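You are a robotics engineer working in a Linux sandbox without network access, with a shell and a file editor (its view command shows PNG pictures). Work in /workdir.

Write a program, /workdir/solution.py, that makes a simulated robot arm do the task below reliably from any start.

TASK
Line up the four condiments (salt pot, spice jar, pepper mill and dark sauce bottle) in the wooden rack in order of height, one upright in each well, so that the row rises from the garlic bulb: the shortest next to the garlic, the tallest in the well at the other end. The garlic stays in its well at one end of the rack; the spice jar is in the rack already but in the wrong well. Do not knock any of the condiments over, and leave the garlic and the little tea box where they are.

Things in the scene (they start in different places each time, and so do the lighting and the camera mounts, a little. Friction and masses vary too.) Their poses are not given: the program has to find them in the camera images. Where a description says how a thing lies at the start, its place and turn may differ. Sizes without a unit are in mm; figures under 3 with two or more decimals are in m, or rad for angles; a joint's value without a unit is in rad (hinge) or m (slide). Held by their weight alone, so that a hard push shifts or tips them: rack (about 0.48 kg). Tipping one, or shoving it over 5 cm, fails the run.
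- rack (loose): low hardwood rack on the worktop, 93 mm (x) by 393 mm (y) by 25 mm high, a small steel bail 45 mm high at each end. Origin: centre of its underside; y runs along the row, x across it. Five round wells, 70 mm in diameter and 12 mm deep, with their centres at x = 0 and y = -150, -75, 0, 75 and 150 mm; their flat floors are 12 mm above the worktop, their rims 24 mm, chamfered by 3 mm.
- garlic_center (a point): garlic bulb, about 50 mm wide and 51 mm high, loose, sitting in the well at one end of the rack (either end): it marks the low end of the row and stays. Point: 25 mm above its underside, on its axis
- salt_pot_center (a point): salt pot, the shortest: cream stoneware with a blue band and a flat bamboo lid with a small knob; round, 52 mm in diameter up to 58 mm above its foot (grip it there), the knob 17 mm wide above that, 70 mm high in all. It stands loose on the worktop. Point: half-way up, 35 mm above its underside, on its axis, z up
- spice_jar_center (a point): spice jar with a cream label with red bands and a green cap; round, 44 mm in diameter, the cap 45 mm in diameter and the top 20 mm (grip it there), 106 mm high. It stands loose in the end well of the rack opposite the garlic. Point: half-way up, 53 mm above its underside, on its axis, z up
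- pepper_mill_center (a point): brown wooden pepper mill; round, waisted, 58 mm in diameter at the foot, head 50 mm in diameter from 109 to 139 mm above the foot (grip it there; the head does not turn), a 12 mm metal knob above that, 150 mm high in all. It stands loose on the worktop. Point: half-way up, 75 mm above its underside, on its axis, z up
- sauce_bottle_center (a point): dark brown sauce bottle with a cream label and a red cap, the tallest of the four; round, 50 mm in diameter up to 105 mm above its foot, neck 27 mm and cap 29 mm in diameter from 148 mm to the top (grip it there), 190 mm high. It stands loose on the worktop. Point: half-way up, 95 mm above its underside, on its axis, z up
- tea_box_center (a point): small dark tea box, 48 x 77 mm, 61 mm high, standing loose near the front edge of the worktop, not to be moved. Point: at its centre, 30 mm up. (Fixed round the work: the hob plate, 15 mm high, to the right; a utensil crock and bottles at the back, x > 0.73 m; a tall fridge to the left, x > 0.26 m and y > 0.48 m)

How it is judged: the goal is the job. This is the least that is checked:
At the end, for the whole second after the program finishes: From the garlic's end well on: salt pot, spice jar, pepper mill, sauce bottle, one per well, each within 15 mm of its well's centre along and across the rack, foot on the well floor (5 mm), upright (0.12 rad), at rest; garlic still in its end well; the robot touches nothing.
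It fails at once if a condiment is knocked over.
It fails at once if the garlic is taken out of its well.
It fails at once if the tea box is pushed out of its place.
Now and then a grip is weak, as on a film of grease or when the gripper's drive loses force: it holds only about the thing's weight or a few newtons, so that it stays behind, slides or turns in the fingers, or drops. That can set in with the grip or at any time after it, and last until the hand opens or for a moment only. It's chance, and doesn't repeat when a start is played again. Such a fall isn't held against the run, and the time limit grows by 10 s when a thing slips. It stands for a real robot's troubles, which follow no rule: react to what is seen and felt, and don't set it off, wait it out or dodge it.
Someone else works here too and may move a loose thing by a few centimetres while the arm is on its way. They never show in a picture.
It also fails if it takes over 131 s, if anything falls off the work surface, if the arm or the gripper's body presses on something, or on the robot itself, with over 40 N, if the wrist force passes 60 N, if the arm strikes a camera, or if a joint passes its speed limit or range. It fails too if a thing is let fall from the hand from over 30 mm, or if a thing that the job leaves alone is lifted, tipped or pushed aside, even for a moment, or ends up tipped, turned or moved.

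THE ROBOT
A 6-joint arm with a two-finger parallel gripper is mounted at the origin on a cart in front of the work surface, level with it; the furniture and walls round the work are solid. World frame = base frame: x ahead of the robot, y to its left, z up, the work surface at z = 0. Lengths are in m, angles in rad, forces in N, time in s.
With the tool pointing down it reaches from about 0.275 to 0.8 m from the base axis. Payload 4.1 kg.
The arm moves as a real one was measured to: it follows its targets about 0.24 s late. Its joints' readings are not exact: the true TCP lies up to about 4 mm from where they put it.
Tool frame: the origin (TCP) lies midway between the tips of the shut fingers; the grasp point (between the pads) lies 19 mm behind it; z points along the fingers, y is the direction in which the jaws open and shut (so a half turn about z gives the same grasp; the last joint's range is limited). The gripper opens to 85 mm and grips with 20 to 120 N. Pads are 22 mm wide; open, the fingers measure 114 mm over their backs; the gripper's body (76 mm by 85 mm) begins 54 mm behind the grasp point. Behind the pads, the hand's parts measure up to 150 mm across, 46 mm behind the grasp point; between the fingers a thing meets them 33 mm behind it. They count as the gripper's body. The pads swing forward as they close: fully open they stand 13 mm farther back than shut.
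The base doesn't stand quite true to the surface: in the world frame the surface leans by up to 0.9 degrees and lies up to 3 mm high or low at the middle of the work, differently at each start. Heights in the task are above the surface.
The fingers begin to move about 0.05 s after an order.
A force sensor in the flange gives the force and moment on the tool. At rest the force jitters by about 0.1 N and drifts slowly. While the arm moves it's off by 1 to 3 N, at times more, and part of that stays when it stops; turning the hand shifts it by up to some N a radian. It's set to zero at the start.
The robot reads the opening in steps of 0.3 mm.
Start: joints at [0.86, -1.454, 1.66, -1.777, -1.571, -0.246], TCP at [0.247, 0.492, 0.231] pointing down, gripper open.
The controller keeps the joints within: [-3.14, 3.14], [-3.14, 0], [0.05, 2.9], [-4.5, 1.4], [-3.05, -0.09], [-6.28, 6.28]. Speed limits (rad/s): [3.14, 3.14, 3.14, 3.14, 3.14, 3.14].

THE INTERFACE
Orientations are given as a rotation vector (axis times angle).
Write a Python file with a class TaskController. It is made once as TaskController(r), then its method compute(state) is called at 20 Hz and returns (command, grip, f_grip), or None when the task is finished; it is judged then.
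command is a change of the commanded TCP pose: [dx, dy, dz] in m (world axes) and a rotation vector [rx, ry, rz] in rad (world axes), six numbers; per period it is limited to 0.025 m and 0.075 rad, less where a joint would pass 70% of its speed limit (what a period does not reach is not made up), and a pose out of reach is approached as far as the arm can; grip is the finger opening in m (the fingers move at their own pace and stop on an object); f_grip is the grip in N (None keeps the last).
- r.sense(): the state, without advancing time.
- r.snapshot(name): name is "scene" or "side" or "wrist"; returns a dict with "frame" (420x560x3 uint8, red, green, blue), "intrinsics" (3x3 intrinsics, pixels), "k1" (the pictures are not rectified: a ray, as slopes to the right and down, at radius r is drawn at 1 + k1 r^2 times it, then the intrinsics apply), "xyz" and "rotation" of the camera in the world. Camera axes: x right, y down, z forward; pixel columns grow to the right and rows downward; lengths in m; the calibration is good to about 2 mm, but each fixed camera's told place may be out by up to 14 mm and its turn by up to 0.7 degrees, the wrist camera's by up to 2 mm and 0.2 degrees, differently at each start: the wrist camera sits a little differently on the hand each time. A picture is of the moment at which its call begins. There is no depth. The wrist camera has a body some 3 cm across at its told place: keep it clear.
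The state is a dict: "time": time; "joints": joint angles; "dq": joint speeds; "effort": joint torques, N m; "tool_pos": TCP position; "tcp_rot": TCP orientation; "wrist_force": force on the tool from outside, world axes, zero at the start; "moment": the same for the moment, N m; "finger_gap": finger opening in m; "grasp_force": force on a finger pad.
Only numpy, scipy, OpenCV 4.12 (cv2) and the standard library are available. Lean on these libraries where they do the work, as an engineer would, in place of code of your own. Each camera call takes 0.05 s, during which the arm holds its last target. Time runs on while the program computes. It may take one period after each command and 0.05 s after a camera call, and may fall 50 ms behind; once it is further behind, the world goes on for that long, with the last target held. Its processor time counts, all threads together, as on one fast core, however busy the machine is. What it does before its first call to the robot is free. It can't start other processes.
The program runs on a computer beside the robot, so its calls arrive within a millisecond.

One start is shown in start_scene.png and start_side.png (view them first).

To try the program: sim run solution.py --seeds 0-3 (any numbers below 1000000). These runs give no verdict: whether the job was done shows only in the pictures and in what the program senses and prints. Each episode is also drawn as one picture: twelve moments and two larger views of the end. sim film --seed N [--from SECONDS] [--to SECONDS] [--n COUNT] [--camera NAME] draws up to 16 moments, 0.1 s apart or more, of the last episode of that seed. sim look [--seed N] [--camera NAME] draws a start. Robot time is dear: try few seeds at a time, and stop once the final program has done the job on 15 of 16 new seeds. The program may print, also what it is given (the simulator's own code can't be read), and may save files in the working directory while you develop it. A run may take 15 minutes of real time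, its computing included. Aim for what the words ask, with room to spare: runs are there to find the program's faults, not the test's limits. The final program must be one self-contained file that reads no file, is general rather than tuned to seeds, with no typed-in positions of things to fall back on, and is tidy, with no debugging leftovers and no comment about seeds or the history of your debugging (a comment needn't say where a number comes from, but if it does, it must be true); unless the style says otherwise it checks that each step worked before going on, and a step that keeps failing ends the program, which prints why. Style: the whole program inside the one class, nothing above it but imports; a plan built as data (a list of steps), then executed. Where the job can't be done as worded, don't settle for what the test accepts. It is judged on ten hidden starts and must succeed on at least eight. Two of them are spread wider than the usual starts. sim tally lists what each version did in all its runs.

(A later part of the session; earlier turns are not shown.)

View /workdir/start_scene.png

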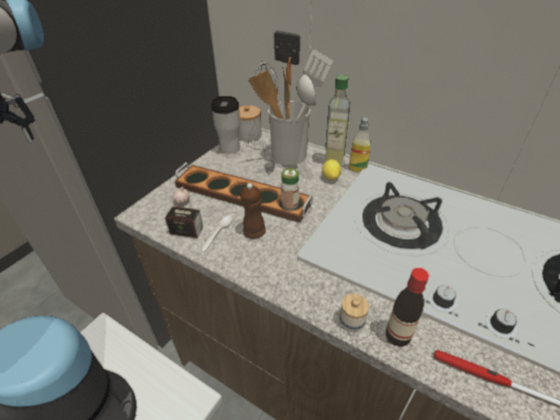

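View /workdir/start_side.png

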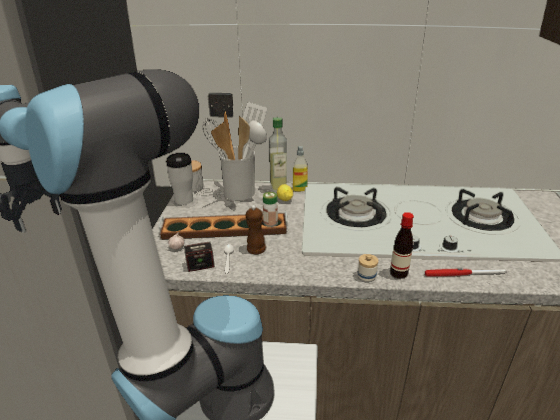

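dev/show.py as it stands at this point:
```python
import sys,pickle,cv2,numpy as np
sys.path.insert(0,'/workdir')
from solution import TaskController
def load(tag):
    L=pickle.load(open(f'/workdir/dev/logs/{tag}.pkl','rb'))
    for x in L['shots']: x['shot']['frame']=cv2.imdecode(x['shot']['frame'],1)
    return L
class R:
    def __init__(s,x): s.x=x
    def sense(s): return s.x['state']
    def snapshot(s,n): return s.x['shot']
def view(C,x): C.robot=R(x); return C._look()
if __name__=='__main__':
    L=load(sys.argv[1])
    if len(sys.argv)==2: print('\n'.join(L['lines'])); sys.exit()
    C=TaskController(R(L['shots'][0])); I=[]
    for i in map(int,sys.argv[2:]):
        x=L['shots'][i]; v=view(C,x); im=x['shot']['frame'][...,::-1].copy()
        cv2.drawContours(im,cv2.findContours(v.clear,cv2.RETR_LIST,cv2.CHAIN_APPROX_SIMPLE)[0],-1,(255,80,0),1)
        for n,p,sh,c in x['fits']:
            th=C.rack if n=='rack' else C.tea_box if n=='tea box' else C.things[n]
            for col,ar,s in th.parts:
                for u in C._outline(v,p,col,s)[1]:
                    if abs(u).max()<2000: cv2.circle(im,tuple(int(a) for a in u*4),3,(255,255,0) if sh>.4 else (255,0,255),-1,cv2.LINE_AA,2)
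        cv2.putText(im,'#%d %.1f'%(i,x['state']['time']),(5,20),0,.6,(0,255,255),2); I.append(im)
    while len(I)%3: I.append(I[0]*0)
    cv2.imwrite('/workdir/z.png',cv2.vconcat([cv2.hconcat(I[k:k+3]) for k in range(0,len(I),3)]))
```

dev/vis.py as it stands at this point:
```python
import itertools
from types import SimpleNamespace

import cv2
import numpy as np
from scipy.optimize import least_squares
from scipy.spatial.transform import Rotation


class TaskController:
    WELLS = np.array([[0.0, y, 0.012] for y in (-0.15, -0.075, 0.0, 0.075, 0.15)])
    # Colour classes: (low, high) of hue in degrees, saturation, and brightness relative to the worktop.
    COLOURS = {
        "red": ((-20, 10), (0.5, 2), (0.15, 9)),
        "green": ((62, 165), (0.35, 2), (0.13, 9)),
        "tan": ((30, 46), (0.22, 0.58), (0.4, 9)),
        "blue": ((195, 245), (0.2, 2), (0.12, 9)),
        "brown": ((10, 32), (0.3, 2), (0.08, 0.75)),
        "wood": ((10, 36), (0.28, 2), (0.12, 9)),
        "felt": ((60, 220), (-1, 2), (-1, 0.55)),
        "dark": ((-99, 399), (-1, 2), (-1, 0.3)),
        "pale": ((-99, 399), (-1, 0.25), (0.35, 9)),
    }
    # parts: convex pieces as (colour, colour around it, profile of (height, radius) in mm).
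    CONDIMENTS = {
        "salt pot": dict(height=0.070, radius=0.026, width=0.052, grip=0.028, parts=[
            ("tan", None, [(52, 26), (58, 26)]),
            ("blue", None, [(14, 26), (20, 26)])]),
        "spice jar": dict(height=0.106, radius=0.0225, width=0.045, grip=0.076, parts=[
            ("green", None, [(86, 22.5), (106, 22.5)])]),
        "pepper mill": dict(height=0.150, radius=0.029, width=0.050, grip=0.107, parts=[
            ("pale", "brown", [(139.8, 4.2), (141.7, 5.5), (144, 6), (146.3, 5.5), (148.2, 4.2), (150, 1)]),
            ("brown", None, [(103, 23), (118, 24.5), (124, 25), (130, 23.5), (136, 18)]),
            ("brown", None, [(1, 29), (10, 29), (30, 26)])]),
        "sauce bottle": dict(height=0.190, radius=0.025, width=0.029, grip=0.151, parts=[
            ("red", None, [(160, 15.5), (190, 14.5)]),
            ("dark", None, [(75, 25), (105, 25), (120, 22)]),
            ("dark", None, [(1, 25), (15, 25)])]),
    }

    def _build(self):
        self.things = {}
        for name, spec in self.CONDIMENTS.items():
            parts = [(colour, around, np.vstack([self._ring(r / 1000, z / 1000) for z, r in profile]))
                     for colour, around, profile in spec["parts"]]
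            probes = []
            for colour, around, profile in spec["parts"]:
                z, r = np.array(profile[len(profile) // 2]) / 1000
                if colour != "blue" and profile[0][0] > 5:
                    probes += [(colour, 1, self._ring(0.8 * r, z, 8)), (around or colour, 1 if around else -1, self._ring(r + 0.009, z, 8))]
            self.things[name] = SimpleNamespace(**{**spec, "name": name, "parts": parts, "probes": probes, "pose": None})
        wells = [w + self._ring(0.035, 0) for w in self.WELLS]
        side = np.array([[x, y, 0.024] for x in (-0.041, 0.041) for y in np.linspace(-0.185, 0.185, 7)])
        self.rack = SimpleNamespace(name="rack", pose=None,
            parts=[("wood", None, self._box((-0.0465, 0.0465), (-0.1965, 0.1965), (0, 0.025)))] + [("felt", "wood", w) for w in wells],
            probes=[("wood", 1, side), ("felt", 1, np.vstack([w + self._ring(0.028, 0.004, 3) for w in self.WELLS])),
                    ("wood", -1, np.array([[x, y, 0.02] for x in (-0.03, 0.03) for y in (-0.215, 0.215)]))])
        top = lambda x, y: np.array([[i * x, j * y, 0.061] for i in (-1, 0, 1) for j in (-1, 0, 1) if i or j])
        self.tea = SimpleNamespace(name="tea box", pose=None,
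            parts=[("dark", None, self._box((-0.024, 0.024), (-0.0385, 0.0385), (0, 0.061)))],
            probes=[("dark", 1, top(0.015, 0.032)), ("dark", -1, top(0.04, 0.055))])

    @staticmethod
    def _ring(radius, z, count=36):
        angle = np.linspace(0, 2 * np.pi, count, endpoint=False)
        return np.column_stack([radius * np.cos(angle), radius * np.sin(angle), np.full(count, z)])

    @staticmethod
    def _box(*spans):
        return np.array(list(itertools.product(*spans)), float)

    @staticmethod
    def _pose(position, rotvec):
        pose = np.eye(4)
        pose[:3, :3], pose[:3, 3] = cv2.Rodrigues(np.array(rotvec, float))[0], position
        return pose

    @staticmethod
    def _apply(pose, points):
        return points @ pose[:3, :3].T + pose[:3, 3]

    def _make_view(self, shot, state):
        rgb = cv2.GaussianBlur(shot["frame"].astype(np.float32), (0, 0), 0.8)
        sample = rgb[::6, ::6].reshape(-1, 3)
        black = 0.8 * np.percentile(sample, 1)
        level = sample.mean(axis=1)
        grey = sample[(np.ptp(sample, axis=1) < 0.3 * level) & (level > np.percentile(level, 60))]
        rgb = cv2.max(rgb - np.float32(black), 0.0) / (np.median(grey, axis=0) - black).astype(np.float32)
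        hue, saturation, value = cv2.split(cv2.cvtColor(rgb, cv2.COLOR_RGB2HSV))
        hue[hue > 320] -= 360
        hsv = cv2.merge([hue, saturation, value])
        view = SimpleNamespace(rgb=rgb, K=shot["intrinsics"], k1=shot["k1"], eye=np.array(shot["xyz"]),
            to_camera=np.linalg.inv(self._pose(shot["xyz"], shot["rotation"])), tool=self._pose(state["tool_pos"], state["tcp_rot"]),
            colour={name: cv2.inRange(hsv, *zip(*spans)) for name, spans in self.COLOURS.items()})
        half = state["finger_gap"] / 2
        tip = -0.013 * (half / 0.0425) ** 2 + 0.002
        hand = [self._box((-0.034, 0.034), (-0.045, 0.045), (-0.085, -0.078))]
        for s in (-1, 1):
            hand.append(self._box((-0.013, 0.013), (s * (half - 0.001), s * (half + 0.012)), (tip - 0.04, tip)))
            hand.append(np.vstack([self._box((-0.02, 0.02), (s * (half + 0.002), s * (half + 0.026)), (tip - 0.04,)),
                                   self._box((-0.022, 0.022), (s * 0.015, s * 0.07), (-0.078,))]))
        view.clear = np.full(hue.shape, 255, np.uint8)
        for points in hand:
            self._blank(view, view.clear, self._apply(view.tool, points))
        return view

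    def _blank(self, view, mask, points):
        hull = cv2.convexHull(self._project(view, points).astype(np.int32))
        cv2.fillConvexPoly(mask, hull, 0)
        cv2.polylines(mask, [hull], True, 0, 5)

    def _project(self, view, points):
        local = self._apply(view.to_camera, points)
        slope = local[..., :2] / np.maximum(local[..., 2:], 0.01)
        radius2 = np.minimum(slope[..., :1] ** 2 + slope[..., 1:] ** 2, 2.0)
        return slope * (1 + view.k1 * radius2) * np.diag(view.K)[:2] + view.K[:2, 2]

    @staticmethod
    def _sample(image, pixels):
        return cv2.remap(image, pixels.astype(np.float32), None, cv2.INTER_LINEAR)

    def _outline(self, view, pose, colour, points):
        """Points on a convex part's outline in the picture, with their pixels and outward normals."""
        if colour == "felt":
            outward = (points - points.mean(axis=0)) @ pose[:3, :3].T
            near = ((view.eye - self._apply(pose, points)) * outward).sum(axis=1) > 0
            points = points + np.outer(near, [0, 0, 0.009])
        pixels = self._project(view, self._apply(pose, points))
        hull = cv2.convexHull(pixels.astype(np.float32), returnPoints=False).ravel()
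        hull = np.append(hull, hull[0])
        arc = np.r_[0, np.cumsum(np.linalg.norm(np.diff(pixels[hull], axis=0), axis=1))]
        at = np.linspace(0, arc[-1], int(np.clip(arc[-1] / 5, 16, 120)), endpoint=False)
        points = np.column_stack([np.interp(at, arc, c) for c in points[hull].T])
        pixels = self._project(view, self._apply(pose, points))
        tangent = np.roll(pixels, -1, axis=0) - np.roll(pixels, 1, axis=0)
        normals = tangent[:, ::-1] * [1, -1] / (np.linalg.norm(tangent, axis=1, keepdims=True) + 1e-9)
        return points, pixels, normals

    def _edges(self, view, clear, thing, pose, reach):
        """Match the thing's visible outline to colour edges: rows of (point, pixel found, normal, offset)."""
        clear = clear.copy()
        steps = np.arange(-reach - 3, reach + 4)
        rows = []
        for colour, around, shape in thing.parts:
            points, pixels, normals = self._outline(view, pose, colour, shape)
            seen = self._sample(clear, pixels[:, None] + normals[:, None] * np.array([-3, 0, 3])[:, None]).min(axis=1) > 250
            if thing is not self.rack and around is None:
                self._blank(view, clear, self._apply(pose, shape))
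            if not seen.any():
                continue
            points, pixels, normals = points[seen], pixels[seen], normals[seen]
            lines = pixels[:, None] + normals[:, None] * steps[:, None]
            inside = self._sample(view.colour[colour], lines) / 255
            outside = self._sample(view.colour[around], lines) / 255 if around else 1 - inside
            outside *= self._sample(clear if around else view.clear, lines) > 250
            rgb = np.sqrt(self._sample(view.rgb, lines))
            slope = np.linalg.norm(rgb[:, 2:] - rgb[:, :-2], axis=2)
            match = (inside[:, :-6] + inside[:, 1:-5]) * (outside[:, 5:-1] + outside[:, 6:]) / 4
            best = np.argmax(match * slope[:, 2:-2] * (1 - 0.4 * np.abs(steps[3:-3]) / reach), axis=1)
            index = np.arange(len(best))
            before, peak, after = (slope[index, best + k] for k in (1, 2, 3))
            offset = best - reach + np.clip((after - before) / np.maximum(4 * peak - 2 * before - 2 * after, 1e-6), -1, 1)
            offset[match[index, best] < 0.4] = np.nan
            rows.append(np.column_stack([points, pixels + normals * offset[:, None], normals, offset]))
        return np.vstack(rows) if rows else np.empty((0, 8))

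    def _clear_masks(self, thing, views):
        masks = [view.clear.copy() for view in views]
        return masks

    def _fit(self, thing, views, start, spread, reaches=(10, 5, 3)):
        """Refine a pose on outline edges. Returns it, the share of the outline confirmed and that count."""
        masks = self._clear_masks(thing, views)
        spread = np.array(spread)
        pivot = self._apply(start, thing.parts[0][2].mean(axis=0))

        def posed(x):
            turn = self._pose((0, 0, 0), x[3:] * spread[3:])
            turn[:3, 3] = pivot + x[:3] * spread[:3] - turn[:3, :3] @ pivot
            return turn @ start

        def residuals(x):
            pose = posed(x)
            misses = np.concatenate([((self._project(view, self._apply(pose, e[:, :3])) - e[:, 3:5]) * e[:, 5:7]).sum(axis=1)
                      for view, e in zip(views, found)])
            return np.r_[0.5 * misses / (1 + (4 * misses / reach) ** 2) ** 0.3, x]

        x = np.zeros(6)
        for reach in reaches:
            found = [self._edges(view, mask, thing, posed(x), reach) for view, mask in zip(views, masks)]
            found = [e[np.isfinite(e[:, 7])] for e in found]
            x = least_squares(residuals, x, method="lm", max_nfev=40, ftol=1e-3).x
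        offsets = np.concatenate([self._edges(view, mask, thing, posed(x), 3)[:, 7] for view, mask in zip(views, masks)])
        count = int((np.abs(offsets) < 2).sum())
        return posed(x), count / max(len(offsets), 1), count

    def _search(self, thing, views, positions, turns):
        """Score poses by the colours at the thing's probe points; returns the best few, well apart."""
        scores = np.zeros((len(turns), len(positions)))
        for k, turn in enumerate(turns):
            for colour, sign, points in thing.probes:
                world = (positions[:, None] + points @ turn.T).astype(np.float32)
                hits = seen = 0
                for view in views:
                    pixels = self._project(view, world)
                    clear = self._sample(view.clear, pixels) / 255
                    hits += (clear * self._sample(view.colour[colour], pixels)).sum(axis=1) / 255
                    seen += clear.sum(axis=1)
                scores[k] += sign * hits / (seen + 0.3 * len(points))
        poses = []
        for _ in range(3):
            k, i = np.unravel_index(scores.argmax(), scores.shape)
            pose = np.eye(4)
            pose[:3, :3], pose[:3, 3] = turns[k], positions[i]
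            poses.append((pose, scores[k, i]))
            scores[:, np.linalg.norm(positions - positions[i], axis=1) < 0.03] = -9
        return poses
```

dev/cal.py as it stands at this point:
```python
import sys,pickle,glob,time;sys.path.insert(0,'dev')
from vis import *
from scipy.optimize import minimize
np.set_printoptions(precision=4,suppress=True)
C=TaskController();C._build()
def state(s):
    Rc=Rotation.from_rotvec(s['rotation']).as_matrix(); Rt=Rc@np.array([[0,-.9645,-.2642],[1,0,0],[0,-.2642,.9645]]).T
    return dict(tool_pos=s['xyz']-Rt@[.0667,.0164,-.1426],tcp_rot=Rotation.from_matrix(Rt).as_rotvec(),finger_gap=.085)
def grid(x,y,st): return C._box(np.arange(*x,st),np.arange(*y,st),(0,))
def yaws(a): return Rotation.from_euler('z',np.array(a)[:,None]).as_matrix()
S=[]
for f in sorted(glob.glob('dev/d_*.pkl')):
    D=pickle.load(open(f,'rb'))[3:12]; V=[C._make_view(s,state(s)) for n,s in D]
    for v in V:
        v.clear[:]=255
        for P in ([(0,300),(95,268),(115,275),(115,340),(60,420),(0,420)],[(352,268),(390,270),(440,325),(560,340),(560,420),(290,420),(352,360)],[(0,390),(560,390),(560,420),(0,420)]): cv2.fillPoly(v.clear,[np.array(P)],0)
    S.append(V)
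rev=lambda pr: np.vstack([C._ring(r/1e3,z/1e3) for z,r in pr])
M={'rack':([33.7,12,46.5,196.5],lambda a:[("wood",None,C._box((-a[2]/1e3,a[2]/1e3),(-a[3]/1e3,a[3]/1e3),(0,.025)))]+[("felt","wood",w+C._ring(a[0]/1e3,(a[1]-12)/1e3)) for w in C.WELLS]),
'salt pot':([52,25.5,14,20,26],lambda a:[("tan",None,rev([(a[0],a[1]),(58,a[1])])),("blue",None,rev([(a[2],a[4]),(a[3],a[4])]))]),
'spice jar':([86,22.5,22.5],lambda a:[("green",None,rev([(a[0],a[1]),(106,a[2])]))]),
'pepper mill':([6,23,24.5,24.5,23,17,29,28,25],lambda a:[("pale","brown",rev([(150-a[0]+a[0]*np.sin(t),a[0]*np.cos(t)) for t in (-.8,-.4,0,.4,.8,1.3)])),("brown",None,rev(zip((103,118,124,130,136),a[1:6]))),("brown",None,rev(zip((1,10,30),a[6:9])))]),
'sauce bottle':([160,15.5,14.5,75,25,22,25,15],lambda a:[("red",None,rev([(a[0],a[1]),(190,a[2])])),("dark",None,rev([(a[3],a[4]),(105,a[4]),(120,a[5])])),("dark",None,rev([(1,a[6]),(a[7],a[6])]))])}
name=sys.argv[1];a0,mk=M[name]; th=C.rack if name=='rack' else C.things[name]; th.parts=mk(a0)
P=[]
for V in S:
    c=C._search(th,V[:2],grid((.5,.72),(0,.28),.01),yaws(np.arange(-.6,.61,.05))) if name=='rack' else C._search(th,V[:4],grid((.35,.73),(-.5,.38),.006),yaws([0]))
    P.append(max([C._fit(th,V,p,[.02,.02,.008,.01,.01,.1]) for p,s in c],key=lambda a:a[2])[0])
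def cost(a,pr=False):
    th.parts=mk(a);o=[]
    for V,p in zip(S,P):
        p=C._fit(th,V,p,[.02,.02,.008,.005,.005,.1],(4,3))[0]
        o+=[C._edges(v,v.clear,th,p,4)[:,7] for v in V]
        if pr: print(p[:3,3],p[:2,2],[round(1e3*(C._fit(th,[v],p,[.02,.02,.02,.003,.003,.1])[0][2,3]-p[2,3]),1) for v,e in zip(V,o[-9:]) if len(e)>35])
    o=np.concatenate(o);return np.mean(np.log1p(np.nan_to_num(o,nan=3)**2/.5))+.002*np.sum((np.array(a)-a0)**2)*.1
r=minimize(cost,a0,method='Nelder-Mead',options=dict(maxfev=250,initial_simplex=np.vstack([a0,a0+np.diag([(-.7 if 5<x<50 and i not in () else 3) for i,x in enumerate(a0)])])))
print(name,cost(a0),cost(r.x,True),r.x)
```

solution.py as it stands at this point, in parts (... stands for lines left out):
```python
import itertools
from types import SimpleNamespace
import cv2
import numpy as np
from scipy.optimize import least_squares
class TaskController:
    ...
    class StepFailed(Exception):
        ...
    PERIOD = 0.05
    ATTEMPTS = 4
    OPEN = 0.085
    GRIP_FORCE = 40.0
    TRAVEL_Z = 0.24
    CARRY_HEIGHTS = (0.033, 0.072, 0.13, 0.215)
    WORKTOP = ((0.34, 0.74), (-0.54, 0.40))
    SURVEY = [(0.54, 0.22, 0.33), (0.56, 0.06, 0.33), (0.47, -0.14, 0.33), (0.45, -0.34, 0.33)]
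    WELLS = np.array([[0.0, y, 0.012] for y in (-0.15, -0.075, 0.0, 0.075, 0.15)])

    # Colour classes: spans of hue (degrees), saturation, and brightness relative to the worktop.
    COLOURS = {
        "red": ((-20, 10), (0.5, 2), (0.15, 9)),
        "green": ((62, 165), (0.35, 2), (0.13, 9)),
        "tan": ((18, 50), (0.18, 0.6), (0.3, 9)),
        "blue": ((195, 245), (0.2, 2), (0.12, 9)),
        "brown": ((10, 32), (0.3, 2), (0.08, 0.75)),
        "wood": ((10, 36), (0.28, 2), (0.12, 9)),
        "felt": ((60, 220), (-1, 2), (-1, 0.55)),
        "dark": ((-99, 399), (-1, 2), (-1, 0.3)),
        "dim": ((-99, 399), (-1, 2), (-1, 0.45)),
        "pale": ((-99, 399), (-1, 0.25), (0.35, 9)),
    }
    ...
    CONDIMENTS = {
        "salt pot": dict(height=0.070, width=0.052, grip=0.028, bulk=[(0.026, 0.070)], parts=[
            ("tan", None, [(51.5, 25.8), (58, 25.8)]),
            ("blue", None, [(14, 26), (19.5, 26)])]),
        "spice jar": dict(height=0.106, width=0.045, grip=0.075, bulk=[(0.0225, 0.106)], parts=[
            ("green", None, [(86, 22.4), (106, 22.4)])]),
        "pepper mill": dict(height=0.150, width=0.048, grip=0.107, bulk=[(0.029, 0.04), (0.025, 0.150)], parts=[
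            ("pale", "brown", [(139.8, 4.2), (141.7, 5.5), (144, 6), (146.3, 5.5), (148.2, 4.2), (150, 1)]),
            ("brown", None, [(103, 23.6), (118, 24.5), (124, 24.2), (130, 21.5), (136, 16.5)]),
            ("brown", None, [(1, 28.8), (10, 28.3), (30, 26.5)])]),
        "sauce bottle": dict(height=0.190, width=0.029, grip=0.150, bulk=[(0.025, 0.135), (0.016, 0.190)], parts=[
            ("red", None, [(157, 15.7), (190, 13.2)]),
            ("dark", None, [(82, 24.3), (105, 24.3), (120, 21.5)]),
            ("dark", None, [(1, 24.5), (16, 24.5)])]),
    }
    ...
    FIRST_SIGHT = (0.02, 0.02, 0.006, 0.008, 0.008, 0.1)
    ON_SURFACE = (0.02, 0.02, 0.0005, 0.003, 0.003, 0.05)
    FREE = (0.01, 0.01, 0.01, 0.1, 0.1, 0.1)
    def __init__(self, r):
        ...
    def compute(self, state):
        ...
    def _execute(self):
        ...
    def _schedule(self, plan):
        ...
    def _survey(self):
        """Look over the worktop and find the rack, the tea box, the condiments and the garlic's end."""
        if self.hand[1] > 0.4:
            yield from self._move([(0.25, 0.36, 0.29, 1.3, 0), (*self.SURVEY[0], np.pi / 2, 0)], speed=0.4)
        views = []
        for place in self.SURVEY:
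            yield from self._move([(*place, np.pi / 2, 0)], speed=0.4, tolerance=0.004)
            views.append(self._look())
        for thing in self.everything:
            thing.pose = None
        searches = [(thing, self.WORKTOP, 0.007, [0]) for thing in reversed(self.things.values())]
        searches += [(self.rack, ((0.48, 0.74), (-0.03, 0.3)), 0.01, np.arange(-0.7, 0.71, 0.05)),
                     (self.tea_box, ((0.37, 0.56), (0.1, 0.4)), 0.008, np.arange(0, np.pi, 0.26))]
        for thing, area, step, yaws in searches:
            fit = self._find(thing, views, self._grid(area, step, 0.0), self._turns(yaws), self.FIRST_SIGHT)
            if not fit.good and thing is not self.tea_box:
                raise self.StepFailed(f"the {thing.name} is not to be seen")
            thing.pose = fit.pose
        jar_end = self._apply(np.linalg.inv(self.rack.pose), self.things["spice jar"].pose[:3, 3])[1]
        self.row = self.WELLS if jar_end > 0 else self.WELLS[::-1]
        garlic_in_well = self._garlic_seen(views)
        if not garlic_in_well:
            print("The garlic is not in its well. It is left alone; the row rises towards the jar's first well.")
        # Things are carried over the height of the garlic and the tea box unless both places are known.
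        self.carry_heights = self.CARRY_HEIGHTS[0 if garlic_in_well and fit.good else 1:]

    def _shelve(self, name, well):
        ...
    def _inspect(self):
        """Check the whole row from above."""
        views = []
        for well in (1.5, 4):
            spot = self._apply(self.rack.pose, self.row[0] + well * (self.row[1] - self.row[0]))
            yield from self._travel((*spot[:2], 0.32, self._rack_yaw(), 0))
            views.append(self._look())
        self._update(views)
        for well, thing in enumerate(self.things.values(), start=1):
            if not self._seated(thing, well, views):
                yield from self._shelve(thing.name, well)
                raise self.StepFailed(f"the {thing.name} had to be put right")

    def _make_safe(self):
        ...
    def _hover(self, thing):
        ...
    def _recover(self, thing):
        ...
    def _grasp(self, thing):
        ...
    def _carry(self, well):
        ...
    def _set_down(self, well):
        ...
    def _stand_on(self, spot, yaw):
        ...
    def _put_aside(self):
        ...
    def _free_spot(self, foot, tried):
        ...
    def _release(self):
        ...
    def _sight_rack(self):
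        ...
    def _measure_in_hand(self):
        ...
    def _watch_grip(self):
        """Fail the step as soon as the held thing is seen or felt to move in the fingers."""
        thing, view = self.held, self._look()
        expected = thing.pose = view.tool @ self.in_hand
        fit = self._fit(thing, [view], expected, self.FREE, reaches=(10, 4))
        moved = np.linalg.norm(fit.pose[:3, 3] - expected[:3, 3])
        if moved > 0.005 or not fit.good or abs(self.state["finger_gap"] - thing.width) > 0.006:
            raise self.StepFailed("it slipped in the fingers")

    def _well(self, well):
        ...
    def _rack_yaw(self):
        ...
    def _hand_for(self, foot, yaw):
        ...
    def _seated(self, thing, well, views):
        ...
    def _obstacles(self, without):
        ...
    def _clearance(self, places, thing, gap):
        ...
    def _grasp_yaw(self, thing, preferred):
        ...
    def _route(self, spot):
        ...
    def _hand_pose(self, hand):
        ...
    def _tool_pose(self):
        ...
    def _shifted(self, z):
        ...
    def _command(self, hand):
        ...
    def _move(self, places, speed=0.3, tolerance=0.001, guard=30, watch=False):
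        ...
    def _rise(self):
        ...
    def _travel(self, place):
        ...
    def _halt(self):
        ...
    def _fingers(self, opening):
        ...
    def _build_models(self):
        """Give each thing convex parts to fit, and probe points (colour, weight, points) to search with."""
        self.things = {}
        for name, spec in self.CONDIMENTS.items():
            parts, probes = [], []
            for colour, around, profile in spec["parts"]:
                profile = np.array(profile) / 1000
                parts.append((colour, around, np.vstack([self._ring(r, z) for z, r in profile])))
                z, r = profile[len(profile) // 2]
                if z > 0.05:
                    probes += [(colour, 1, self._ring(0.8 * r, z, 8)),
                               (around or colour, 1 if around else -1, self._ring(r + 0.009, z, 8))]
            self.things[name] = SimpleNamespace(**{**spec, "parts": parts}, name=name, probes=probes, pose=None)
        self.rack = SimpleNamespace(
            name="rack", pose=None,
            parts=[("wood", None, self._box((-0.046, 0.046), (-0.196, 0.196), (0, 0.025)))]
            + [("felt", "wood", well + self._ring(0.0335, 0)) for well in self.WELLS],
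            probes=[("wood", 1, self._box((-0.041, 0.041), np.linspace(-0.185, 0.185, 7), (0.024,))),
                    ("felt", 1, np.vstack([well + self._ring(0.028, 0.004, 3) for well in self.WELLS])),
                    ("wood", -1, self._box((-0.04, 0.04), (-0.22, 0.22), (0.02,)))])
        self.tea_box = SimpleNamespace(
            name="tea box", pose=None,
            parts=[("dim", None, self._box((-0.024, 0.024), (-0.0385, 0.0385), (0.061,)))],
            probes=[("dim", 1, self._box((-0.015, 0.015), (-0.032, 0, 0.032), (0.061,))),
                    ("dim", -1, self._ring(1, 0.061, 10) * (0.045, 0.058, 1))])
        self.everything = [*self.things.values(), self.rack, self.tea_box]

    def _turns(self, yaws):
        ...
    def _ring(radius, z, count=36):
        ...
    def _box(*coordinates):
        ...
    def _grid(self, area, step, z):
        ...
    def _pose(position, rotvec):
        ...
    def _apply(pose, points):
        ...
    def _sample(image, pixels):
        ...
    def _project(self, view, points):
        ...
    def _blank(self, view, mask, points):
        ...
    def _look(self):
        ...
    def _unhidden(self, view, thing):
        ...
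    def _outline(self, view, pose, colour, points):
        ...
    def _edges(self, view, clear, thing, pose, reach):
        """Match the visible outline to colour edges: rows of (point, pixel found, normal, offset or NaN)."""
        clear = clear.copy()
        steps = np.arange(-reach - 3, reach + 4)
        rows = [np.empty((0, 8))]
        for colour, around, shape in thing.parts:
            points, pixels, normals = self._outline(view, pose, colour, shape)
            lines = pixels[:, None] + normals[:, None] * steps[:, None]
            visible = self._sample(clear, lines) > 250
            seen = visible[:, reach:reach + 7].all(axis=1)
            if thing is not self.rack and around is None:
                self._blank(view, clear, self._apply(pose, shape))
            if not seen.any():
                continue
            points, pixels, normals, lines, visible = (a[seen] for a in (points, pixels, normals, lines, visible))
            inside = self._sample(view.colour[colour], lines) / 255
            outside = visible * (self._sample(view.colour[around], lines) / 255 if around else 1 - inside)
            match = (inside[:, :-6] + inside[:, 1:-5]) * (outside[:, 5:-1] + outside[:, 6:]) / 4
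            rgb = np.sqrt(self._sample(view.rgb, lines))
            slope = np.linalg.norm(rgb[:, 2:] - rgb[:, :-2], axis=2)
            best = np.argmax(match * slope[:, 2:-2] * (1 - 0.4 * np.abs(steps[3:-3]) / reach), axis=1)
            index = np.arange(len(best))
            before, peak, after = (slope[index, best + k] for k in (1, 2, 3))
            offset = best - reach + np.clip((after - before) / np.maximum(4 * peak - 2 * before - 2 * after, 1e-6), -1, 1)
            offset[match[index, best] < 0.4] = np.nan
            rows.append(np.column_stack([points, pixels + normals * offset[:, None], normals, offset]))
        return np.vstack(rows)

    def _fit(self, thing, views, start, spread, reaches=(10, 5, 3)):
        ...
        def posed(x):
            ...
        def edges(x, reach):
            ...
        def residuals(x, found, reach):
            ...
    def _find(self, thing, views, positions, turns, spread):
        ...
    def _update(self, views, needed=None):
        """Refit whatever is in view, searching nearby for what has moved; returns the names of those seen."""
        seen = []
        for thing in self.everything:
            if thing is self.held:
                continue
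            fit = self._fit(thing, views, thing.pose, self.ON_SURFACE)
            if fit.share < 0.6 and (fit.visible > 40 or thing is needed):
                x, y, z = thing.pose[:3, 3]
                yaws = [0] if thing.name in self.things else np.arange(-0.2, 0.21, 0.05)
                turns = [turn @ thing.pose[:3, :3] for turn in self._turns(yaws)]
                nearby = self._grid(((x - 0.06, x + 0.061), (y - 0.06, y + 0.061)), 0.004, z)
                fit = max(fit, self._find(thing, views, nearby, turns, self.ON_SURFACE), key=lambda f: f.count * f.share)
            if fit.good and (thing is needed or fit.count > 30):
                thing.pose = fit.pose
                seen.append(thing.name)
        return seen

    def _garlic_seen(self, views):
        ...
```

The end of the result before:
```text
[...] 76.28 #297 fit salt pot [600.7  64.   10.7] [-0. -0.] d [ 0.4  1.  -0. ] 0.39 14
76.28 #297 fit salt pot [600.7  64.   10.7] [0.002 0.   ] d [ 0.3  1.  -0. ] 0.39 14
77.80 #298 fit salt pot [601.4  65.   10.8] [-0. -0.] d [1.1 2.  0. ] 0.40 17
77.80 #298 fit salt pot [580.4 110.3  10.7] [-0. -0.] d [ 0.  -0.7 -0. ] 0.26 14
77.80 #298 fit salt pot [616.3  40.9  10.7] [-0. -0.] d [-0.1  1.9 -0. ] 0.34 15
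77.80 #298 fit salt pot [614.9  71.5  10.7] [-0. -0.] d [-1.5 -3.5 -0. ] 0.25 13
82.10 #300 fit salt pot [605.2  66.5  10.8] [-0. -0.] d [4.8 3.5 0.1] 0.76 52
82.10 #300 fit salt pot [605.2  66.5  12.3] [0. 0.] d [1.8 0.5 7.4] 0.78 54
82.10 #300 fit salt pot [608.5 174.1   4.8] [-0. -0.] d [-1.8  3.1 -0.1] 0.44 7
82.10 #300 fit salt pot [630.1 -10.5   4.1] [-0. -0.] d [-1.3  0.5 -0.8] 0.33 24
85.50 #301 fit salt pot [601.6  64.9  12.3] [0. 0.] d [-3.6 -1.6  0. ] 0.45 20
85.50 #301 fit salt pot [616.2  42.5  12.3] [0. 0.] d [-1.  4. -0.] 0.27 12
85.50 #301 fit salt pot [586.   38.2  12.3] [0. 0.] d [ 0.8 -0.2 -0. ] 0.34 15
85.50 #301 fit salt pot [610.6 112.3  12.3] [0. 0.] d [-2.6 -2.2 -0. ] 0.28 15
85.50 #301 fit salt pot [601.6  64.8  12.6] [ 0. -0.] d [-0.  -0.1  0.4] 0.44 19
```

```bash
cd /workdir; python3 dev/show.py 4f3242 | awk '$1<11'| cut -c1-170 | grep -E "tea|jar"; python3 dev/show.py 4f3242 0 3 4 5 6 7 296 297 298; cp z.png z0.png; python3 dev/show.py 08b077 268 269 270
```

View /workdir/z0.png

View /workdir/z.png

```text
5.75 #3 fit spice jar [579.8 293.    4.7] [0. 0.] d [ 1.8 -0.   4.7] 0.94 33
5.75 #3 fit spice jar [546.7 278.2   0. ] [-0. -0.] d [-3.3 -0.8  0. ] 0.12 4
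5.75 #3 fit spice jar [614.5 280.6   0. ] [-0. -0.] d [1.5 1.6 0. ] 0.09 3
5.75 #3 fit tea box [412.2 181.5   1.2] [ 0. -0.] d [2.2 1.5 1.2] 0.26 23
5.75 #3 fit tea box [563.9 272.   -0.2] [-0.  0.] d [ 9.9 -4.  -0.2] 0.45 17
5.75 #3 fit tea box [377.1 230.2   0.3] [0. 0.] d [-0.9 -5.8  0.3] 0.26 16
10.01 #4 fit spice jar [574.8 292.7   4.8] [0. 0.] d [-5.  -0.2  0.1] 0.98 43
10.01 #4 fit tea box [561.8 267.   -0.2] [-0.  0.] d [-2.1 -4.9  0. ] 0.47 21
10.01 #4 fit tea box [576.6 231.3  -0.2] [-0.  0.] d [ 0.7 -0.7 -0. ] 0.40 24
10.01 #4 fit tea box [561.3 271.8  -0.2] [-0.  0.] d [ 5.4 -0.2 -0. ] 0.50 22
10.01 #4 fit tea box [574.3 290.6  -0.2] [-0.  0.] d [-5.6 -1.4 -0. ] 0.52 17
10.01 #4 fit spice jar [574.2 289.8   7.8] [0.009 0.024] d [-0.6 -3.   3. ] 1.00 44
```

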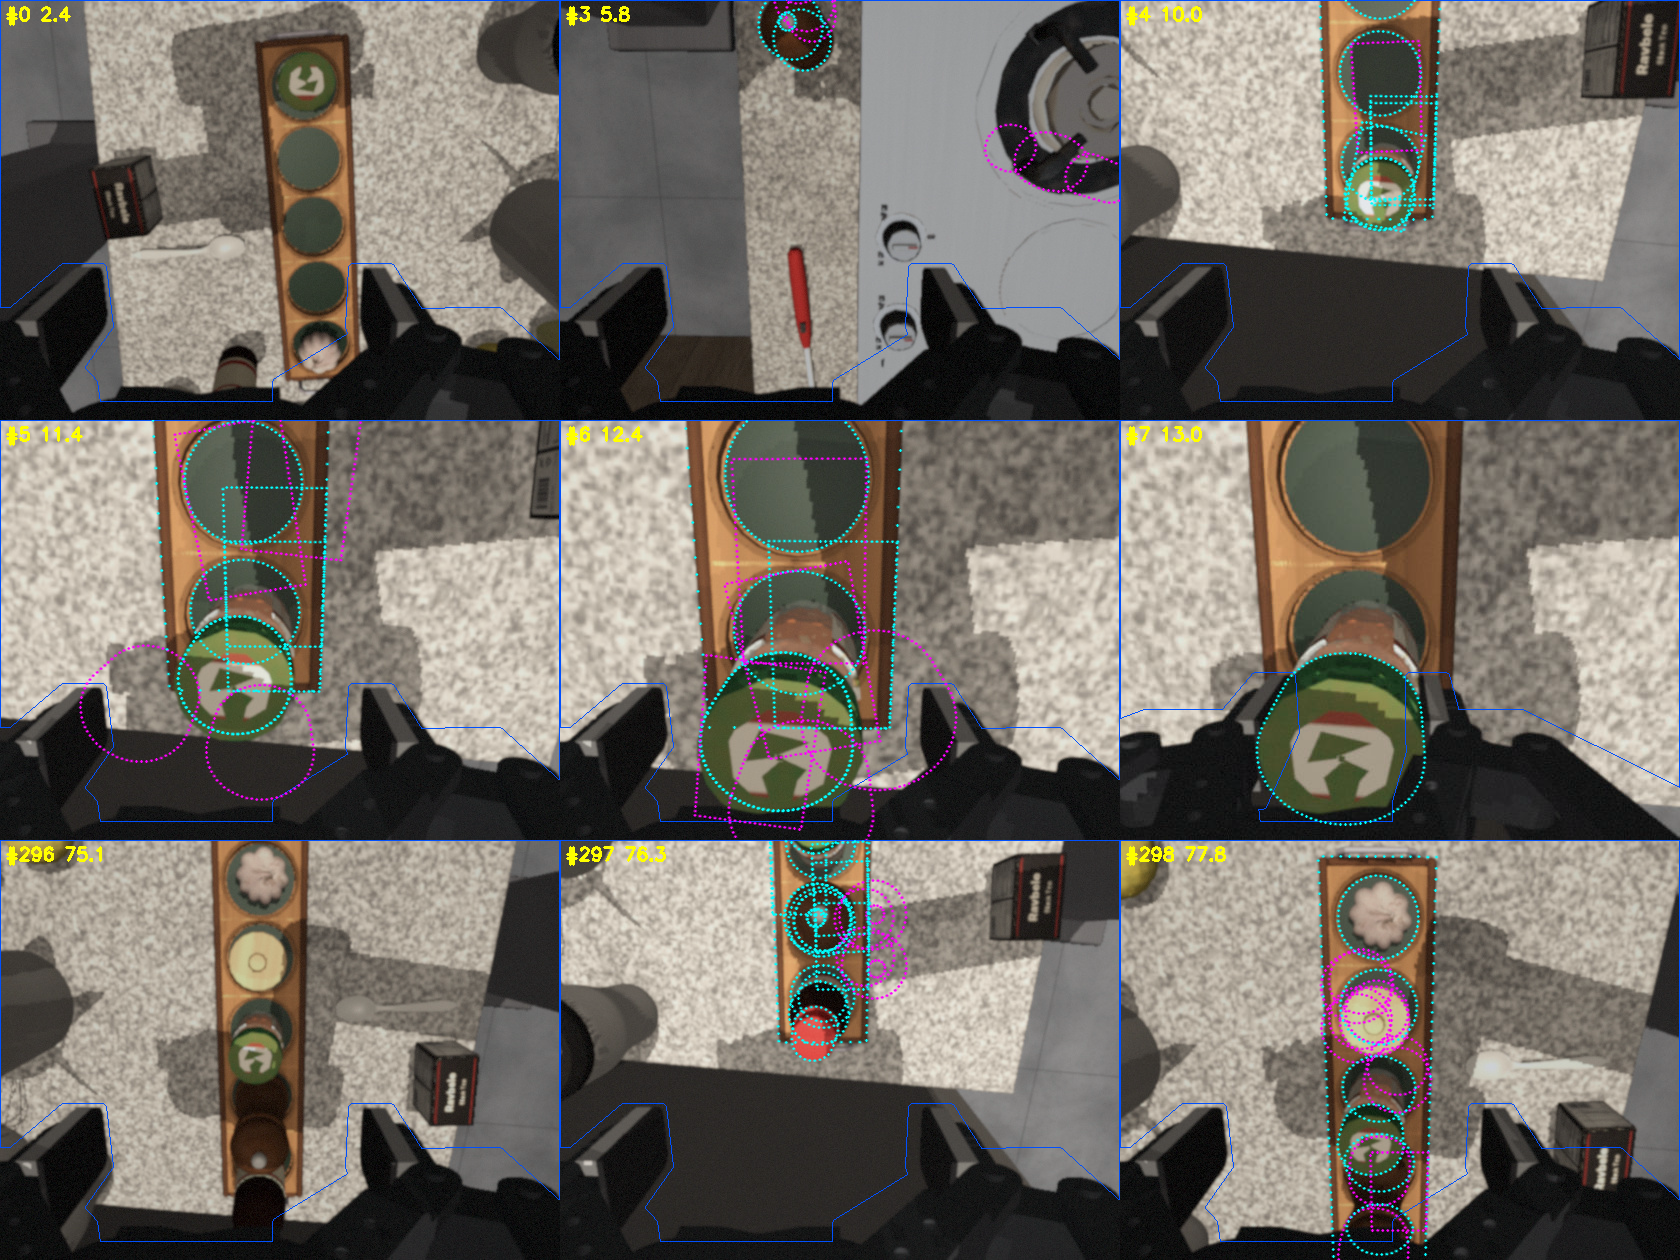

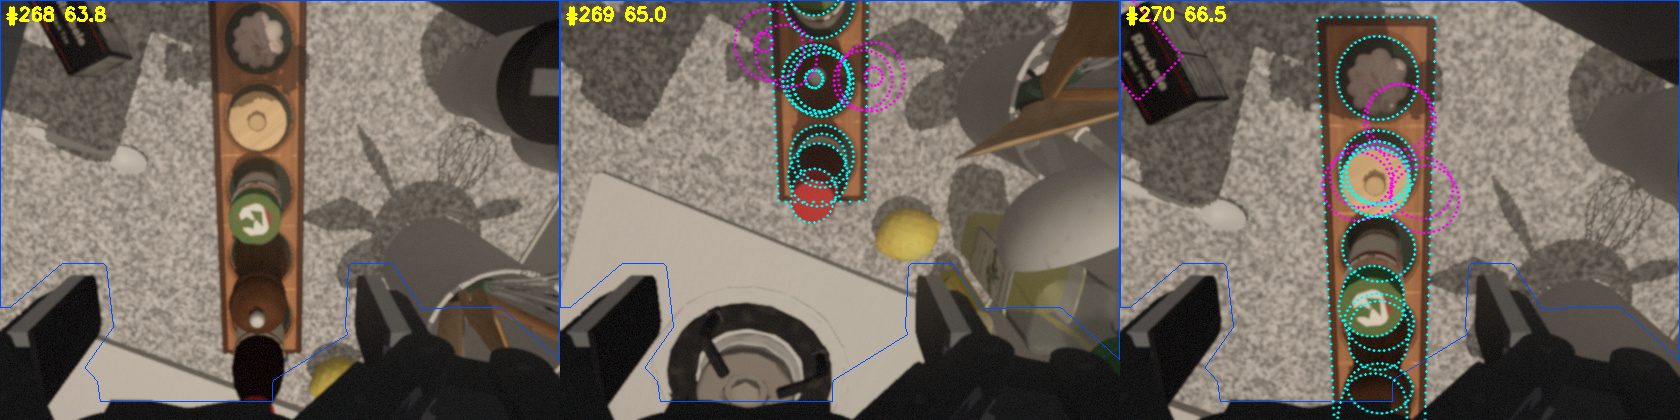

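```bash
cd /workdir; cat > dev/ed.py <<'E'
class Ed:
    def __init__(s,f='/workdir/solution.py'): s.f=f; s.s=open(f).read()
    def rep(s,a,b):
        assert s.s.count(a)==1,(s.s.count(a),a)
        s.s=s.s.replace(a,b)
    def block(s,start,end,new):
        i=s.s.index(start); j=s.s.index(end,i); s.s=s.s[:i]+new+s.s[j:]
    def save(s): open(s.f,'w').write(s.s)
E
python3 - <<'E'
import sys;sys.path.insert(0,'dev')
from ed import Ed
e=Ed();rep=e.rep;block=e.block
rep('"tan": ((18, 50), (0.18, 0.6), (0.3, 9)),','"tan": ((18, 66), (0.14, 0.6), (0.3, 9)),')
rep("SURVEY = [(0.54, 0.22, 0.33),","SURVEY = [(0.42, 0.22, 0.33), (0.58, 0.24, 0.33),")
rep('''            match = (inside[:, :-6] + inside[:, 1:-5]) * (outside[:, 5:-1] + outside[:, 6:]) / 4
            rgb = np.sqrt(self._sample(view.rgb, lines))
''','''            inside, outside = (inside[:, :-6] + inside[:, 1:-5]) / 2, (outside[:, 5:-1] + outside[:, 6:]) / 2
            rgb = np.sqrt(self._sample(view.rgb, lines))
            if thing is not self.rack and around is None:
                # Against a background of the same class, a plain step in colour counts for a little less.
                stepped = np.linalg.norm(rgb[:, 5:-1] - rgb[:, 1:-5], axis=2) > 0.15
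                outside = np.maximum(outside, 0.6 * stepped * visible[:, 6:])
            match = inside * outside
''')
rep("self._box((-0.024, 0.024), (-0.0385, 0.0385), (0.061,)))],","self._box((-0.024, 0.024), (-0.0385, 0.0385), (0, 0.061)))],")
block("        for thing in self.everything:\n            thing.pose = None","        jar_end =",'''        jar = self.things["spice jar"]
        for thing in (*self.things.values(), self.rack):
            thing.pose = None
        searches = [(thing, self._grid(self.WORKTOP, 0.007, 0.012 * (thing is jar)), [0])
                    for thing in reversed(self.things.values())]
        searches.append((self.rack, self._grid(((0.48, 0.74), (-0.03, 0.3)), 0.01, 0), np.arange(-0.7, 0.71, 0.05)))
        for thing, area, yaws in searches:
            fit = self._find(thing, views, area, self._turns(yaws), self.FIRST_SIGHT)
            if not fit.good:
                raise self.StepFailed(f"the {thing.name} is not to be seen")
            thing.pose = fit.pose
        area = self._grid(((0.37, 0.6), (0.05, 0.38)), 0.007, self.rack.pose[2, 3])
        area = area[self._apply(np.linalg.inv(self.rack.pose), area)[:, 0] < -0.07]
        tea_box = self._find(self.tea_box, views[:3], area, self._turns(np.arange(0, np.pi, 0.26)), self.ON_SURFACE)
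        self.tea_box.pose = tea_box.pose
''')
rep('''self.things["spice jar"].pose[:3, 3])[1]''','''jar.pose[:3, 3])[1]''')
rep("garlic_in_well and fit.good","garlic_in_well and tea_box.good")
rep('''        self.everything = [*self.things.values(), self.rack, self.tea_box]
''','')
rep("for thing in self.everything:","for thing in (*self.things.values(), self.rack):")
rep('''            fit = self._fit(thing, views, thing.pose, self.ON_SURFACE)
''','''            spread = self.CLOSE_UP if thing is needed and thing is not self.rack else self.ON_SURFACE
            fit = self._fit(thing, views, thing.pose, spread)
''')
rep("nearby, turns, self.ON_SURFACE)","nearby, turns, spread)")
rep("    FREE =","    CLOSE_UP = (0.02, 0.02, 0.0015, 0.003, 0.003, 0.05)\n    FREE =")
rep('''                raise self.StepFailed(f"the {thing.name} had to be put right")
''','')
rep('''            yield from self._travel((*spot[:2], 0.32, self._rack_yaw(), 0))''','''            yield from self._travel((min(spot[0] - 0.03, 0.62), spot[1], 0.3, self._rack_yaw(), 0))''')
rep('''        moved = np.linalg.norm(fit.pose[:3, 3] - expected[:3, 3])
        if moved > 0.005 or not fit.good or abs''','''        slid = np.linalg.norm(((fit.pose - expected) @ (0, 0, thing.grip + 0.02, 1)))
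        turned = np.linalg.norm((fit.pose - expected)[:3, 2])
        if slid > 0.005 or turned > 0.08 or not fit.good or abs''')
rep("(0.25, 0.36, 0.29, 1.3, 0)","(0.25, 0.35, 0.29, 1.3, 0)")
e.save()
E
cat > dev/cal2.py <<'E'
import sys,glob,os;sys.path.insert(0,'dev')
from show import *
from scipy.optimize import minimize
np.set_printoptions(precision=4,suppress=True)
name=sys.argv[1];S=[];P=[]
for f in sorted(glob.glob('dev/logs/*.pkl')):
    L=load(os.path.basename(f)[:-4]);C=TaskController(R(L['shots'][0]))
    X=L['shots']
    if name=='rack':
        idx=[0,1]+[i for i,x in enumerate(X) if not x['held'] and any(a[0]==name and a[3]>100 for a in x['fits'])][1:4]
    else:
        k=[i for i,x in enumerate(X) if x['held']==name][0]; idx=[k-3,k-2,k-1]
        if not (name=='salt pot' and 'e8565b' in f): idx=[0,1,2,3]+idx
    S.append([view(C,X[i]) for i in idx]); P.append(max([a for a in X[idx[-1]]['fits'] if a[0]==name],key=lambda a:a[3])[1])
rev=lambda pr: np.vstack([C._ring(r/1e3,z/1e3) for z,r in pr])
M={'rack':([33.5,12,46,196,21],lambda a:[("wood",None,C._box((-a[2]/1e3,a[2]/1e3),(-a[3]/1e3,a[3]/1e3),(0,.025)))]+[("felt","wood",w+C._ring(a[0]/1e3,(a[1]-12)/1e3)) for w in C.WELLS]),
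'salt pot':([51.5,25.8,14,19.5,26],lambda a:[("tan",None,rev([(a[0],a[1]),(58,a[1])])),("blue",None,rev([(a[2],a[4]),(a[3],a[4])]))]),
'spice jar':([86,22.4,22.4],lambda a:[("green",None,rev([(a[0],a[1]),(106,a[2])]))]),
'pepper mill':([6,23.6,24.5,24.2,21.5,16.5,28.8,28.3,26.5,144,103],lambda a:[("pale","brown",rev([(a[9]+a[0]*np.sin(t),a[0]*np.cos(t)) for t in (-.8,-.4,0,.4,.8,1.3)])),("brown",None,rev(zip((a[10],118,124,130,136),a[1:6]))),("brown",None,rev(zip((1,10,30),a[6:9])))]),
'sauce bottle':([157,15.7,13.2,82,24.3,21.5,24.5,16],lambda a:[("red",None,rev([(a[0],a[1]),(190,a[2])])),("dark",None,rev([(a[3],a[4]),(105,a[4]),(120,a[5])])),("dark",None,rev([(1,a[6]),(a[7],a[6])]))])}
a0,mk=M[name]; th=C.rack if name=='rack' else C.things[name]
def cost(a,pr=False):
    th.parts=mk(a);o=[]
    for V,p in zip(S,P):
        p=C._fit(th,V,p,[.02,.02,.008,.005,.005,.1],(8,3))['pose'] if 0 else C._fit(th,V,p,[.02,.02,.008,.005,.005,.1],(8,3)).pose
        E=[C._edges(v,v.clear,th,p,4)[:,7] for v in V];o+=E
        if pr: print(p[:3,3],p[:2,2],[float(round(1e3*(C._fit(th,[v],p,[.02,.02,.02,.003,.003,.1]).pose[2,3]-p[2,3]),1)) for v,e in zip(V,E) if len(e)>35])
    o=np.concatenate(o);return np.mean(np.log1p(np.nan_to_num(o,nan=3)**2/.5))+.001*np.sum((np.array(a)-a0)**2)
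print(cost(a0,True))
r=minimize(cost,a0,method='Nelder-Mead',options=dict(maxfev=300,initial_simplex=np.vstack([a0,a0+np.diag([(.5 if x<50 else 2) for i,x in enumerate(a0)])])))
print(name,cost(r.x,True),r.x)
E
for n in rack "salt pot" "spice jar" "pepper mill" "sauce bottle"; do OMP_NUM_THREADS=1 OPENBLAS_NUM_THREADS=1 python3 dev/cal2.py "$n" > "dev/cal_$n.txt" 2>&1 & done; wait; cat dev/cal_*.txt
python3 - <<'E'
import numpy as np,cv2
from scipy.spatial.transform import Rotation as R
def ray(K,rv,uv): d=R.from_rotvec(rv).apply([(uv[0]-K[1])/K[0],(uv[1]-K[2])/K[0],1]);return d/np.linalg.norm(d)
a=cv2.imread('pics/look_1.png');b=cv2.imread('pics/look_7.png')
cv2.imwrite('z.png',cv2.hconcat([cv2.resize(a[20:200,200:380],None,fx=4,fy=4),cv2.resize(b[70:250,150:330],None,fx=4,fy=4)]))
E
```

View /workdir/z.png

```text
[0.5136 0.0268 0.0026] [0.0055 0.0188] [-5.5, -2.3, 0.0, 0.4, -0.4]
[ 0.4298 -0.2232 -0.0041] [-0.0169 -0.0161] [-3.4, -1.2, -0.9, 1.7, 1.1]
[ 0.4328 -0.3613  0.0028] [ 0.0064 -0.0145] [6.2, -1.1, -0.5, 0.6, -0.1]
[ 0.4194 -0.2939 -0.003 ] [-0.0142  0.0196] [-1.8, -1.1, -1.3, 0.3, 0.2]
1.1297575320470068
[0.5135 0.027  0.0027] [0.0062 0.0163] [-4.3, -2.8, -0.4, 0.1, -0.1]
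[ 0.4297 -0.2235 -0.0033] [-0.0174 -0.0143] [-2.3, -2.3, -2.0, 0.6, 0.8]
[ 0.4329 -0.361   0.0031] [ 0.0055 -0.0183] [-0.2, -1.6, -0.9, 0.3, 0.0]
[ 0.4195 -0.2935 -0.0028] [-0.0153  0.0162] [-1.7, -1.7, -2.0, -0.3, 0.2]
pepper mill 0.9409818319167425 [  6.346   23.6848  24.7095  24.2087  20.8198  16.4937  28.4589  28.4001
  26.8266 144.3102 103.3575]
[ 0.6389  0.139  -0.0031] [-0.0012  0.0003] [1.0, 1.2, -0.2, 0.7, 1.3]
[ 0.5941  0.1388 -0.0022] [ 0.0001 -0.0063] [1.6, -0.6, 0.3, 2.0, 2.8]
[0.5972 0.1331 0.0015] [0.0041 0.0033] [1.4, -0.2, -1.0, 0.7, 1.1]
[ 0.6186  0.126  -0.0005] [-0.0044  0.0012] [-1.3, -1.6, -0.6, -1.0, -0.1]
1.455259589243515
[ 0.639   0.1389 -0.0041] [-0.0008 -0.0007] [0.5, 0.4, -0.9, 0.3, 1.2]
[ 0.5941  0.1389 -0.0028] [ 0.0004 -0.0048] [1.4, -1.5, -0.8, 1.5, 2.4]
[0.5972 0.133  0.0006] [0.0041 0.0023] [1.4, -0.5, -1.3, 0.5, 1.1]
[ 0.6187  0.126  -0.0005] [-0.0028  0.0006] [-2.8, -3.9, -1.7, -1.2, -0.0]
rack 1.4411196042451038 [ 33.7141  11.8597  46.2921 196.3942  21.0689]
[ 0.4192 -0.1969  0.0028] [0.0027 0.0006] [-8.9, -5.2, -0.0, -0.0]
[ 0.4255 -0.109  -0.0031] [ 0.0024 -0.0001] [2.2, -2.7, -0.5, 0.7]
[ 0.4458 -0.0469  0.0038] [-0.001  -0.0042] [-1.1, -2.3, -5.3, 0.0, 0.2]
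[ 0.4155 -0.3536 -0.0043] [-0.0045  0.0009] [9.9, -0.1, 0.0]
1.0554258561589445
[ 0.4193 -0.1972  0.0026] [0.0026 0.0014] [-10.1, -5.9, -0.5, -0.3]
[ 0.4257 -0.1088 -0.0034] [ 0.0011 -0.0018] [2.9, -3.0, -0.6, 0.6]
[ 0.4457 -0.0472  0.0034] [-0.001  -0.0039] [-2.1, -2.8, -5.8, -0.3, 0.2]
[ 0.4155 -0.3539 -0.0048] [-0.0043  0.001 ] [9.6, -0.3, -0.0]
salt pot 1.0031734407139734 [50.9341 25.8525 13.8294 19.6368 26.2284]
[ 0.4226 -0.3889  0.0034] [0.0094 0.0043] [-4.1, -4.0, -0.3, 0.1, -0.5]
[ 0.5074 -0.0476 -0.0025] [-0.0015 -0.0122] [-4.8, 1.6, -1.5, -0.2, 0.5]
[ 0.4032 -0.2385  0.0039] [0.0027 0.0004] [-5.2, -0.8, -2.4, -1.5, -1.4]
[ 0.4379  0.0063 -0.0007] [-0.0144  0.0015] [-10.2, -8.2, -3.4, -2.5, -1.8]
1.1992482929982164
[ 0.4224 -0.3884  0.0041] [0.0086 0.0069] [-9.3, -2.8, 1.2, 0.9, -0.1]
[ 0.5074 -0.048  -0.002 ] [-0.002  -0.0144] [-5.5, 2.0, -0.2, 0.6, 1.1]
[ 0.4031 -0.2384  0.0032] [0.0039 0.0018] [-3.4, 1.5, -0.3, 0.1, 0.1]
[ 0.4379  0.0063 -0.0014] [-0.0147  0.0034] [-9.9, -6.8, -1.2, -0.7, -0.4]
sauce bottle 1.0590429278238767 [157.5412  15.1118  13.5665  83.6396  23.9799  21.6528  24.2966  16.3621]
[0.7006 0.0022 0.0109] [ 0.0011 -0.0003] [0.4, 0.4, 0.1]
[0.575  0.2898 0.0145] [0.0009 0.0006] [4.2, -1.4, 0.2, 0.6]
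[ 0.593  -0.0149  0.0156] [-0.0004 -0.0006] [1.6, 0.7, 0.1]
[ 0.6504 -0.0187  0.012 ] [-0.0002  0.    ] [-2.0, -0.1, 0.2]
0.8716695849878616
[0.7007 0.0017 0.0104] [0.0013 0.0001] [-0.4, 0.1, 0.1]
[0.5751 0.2903 0.014 ] [0.0006 0.0003] [3.8, -2.2, 0.1, 0.7]
[ 0.5928 -0.0153  0.0151] [ 0.0003 -0.0004] [-0.2, 0.2, -0.1]
[ 0.6504 -0.0192  0.0115] [-0.0004  0.0004] [-3.0, -0.4, 0.2]
spice jar 0.8131033976170775 [86.2013 22.7692 22.3919]
```

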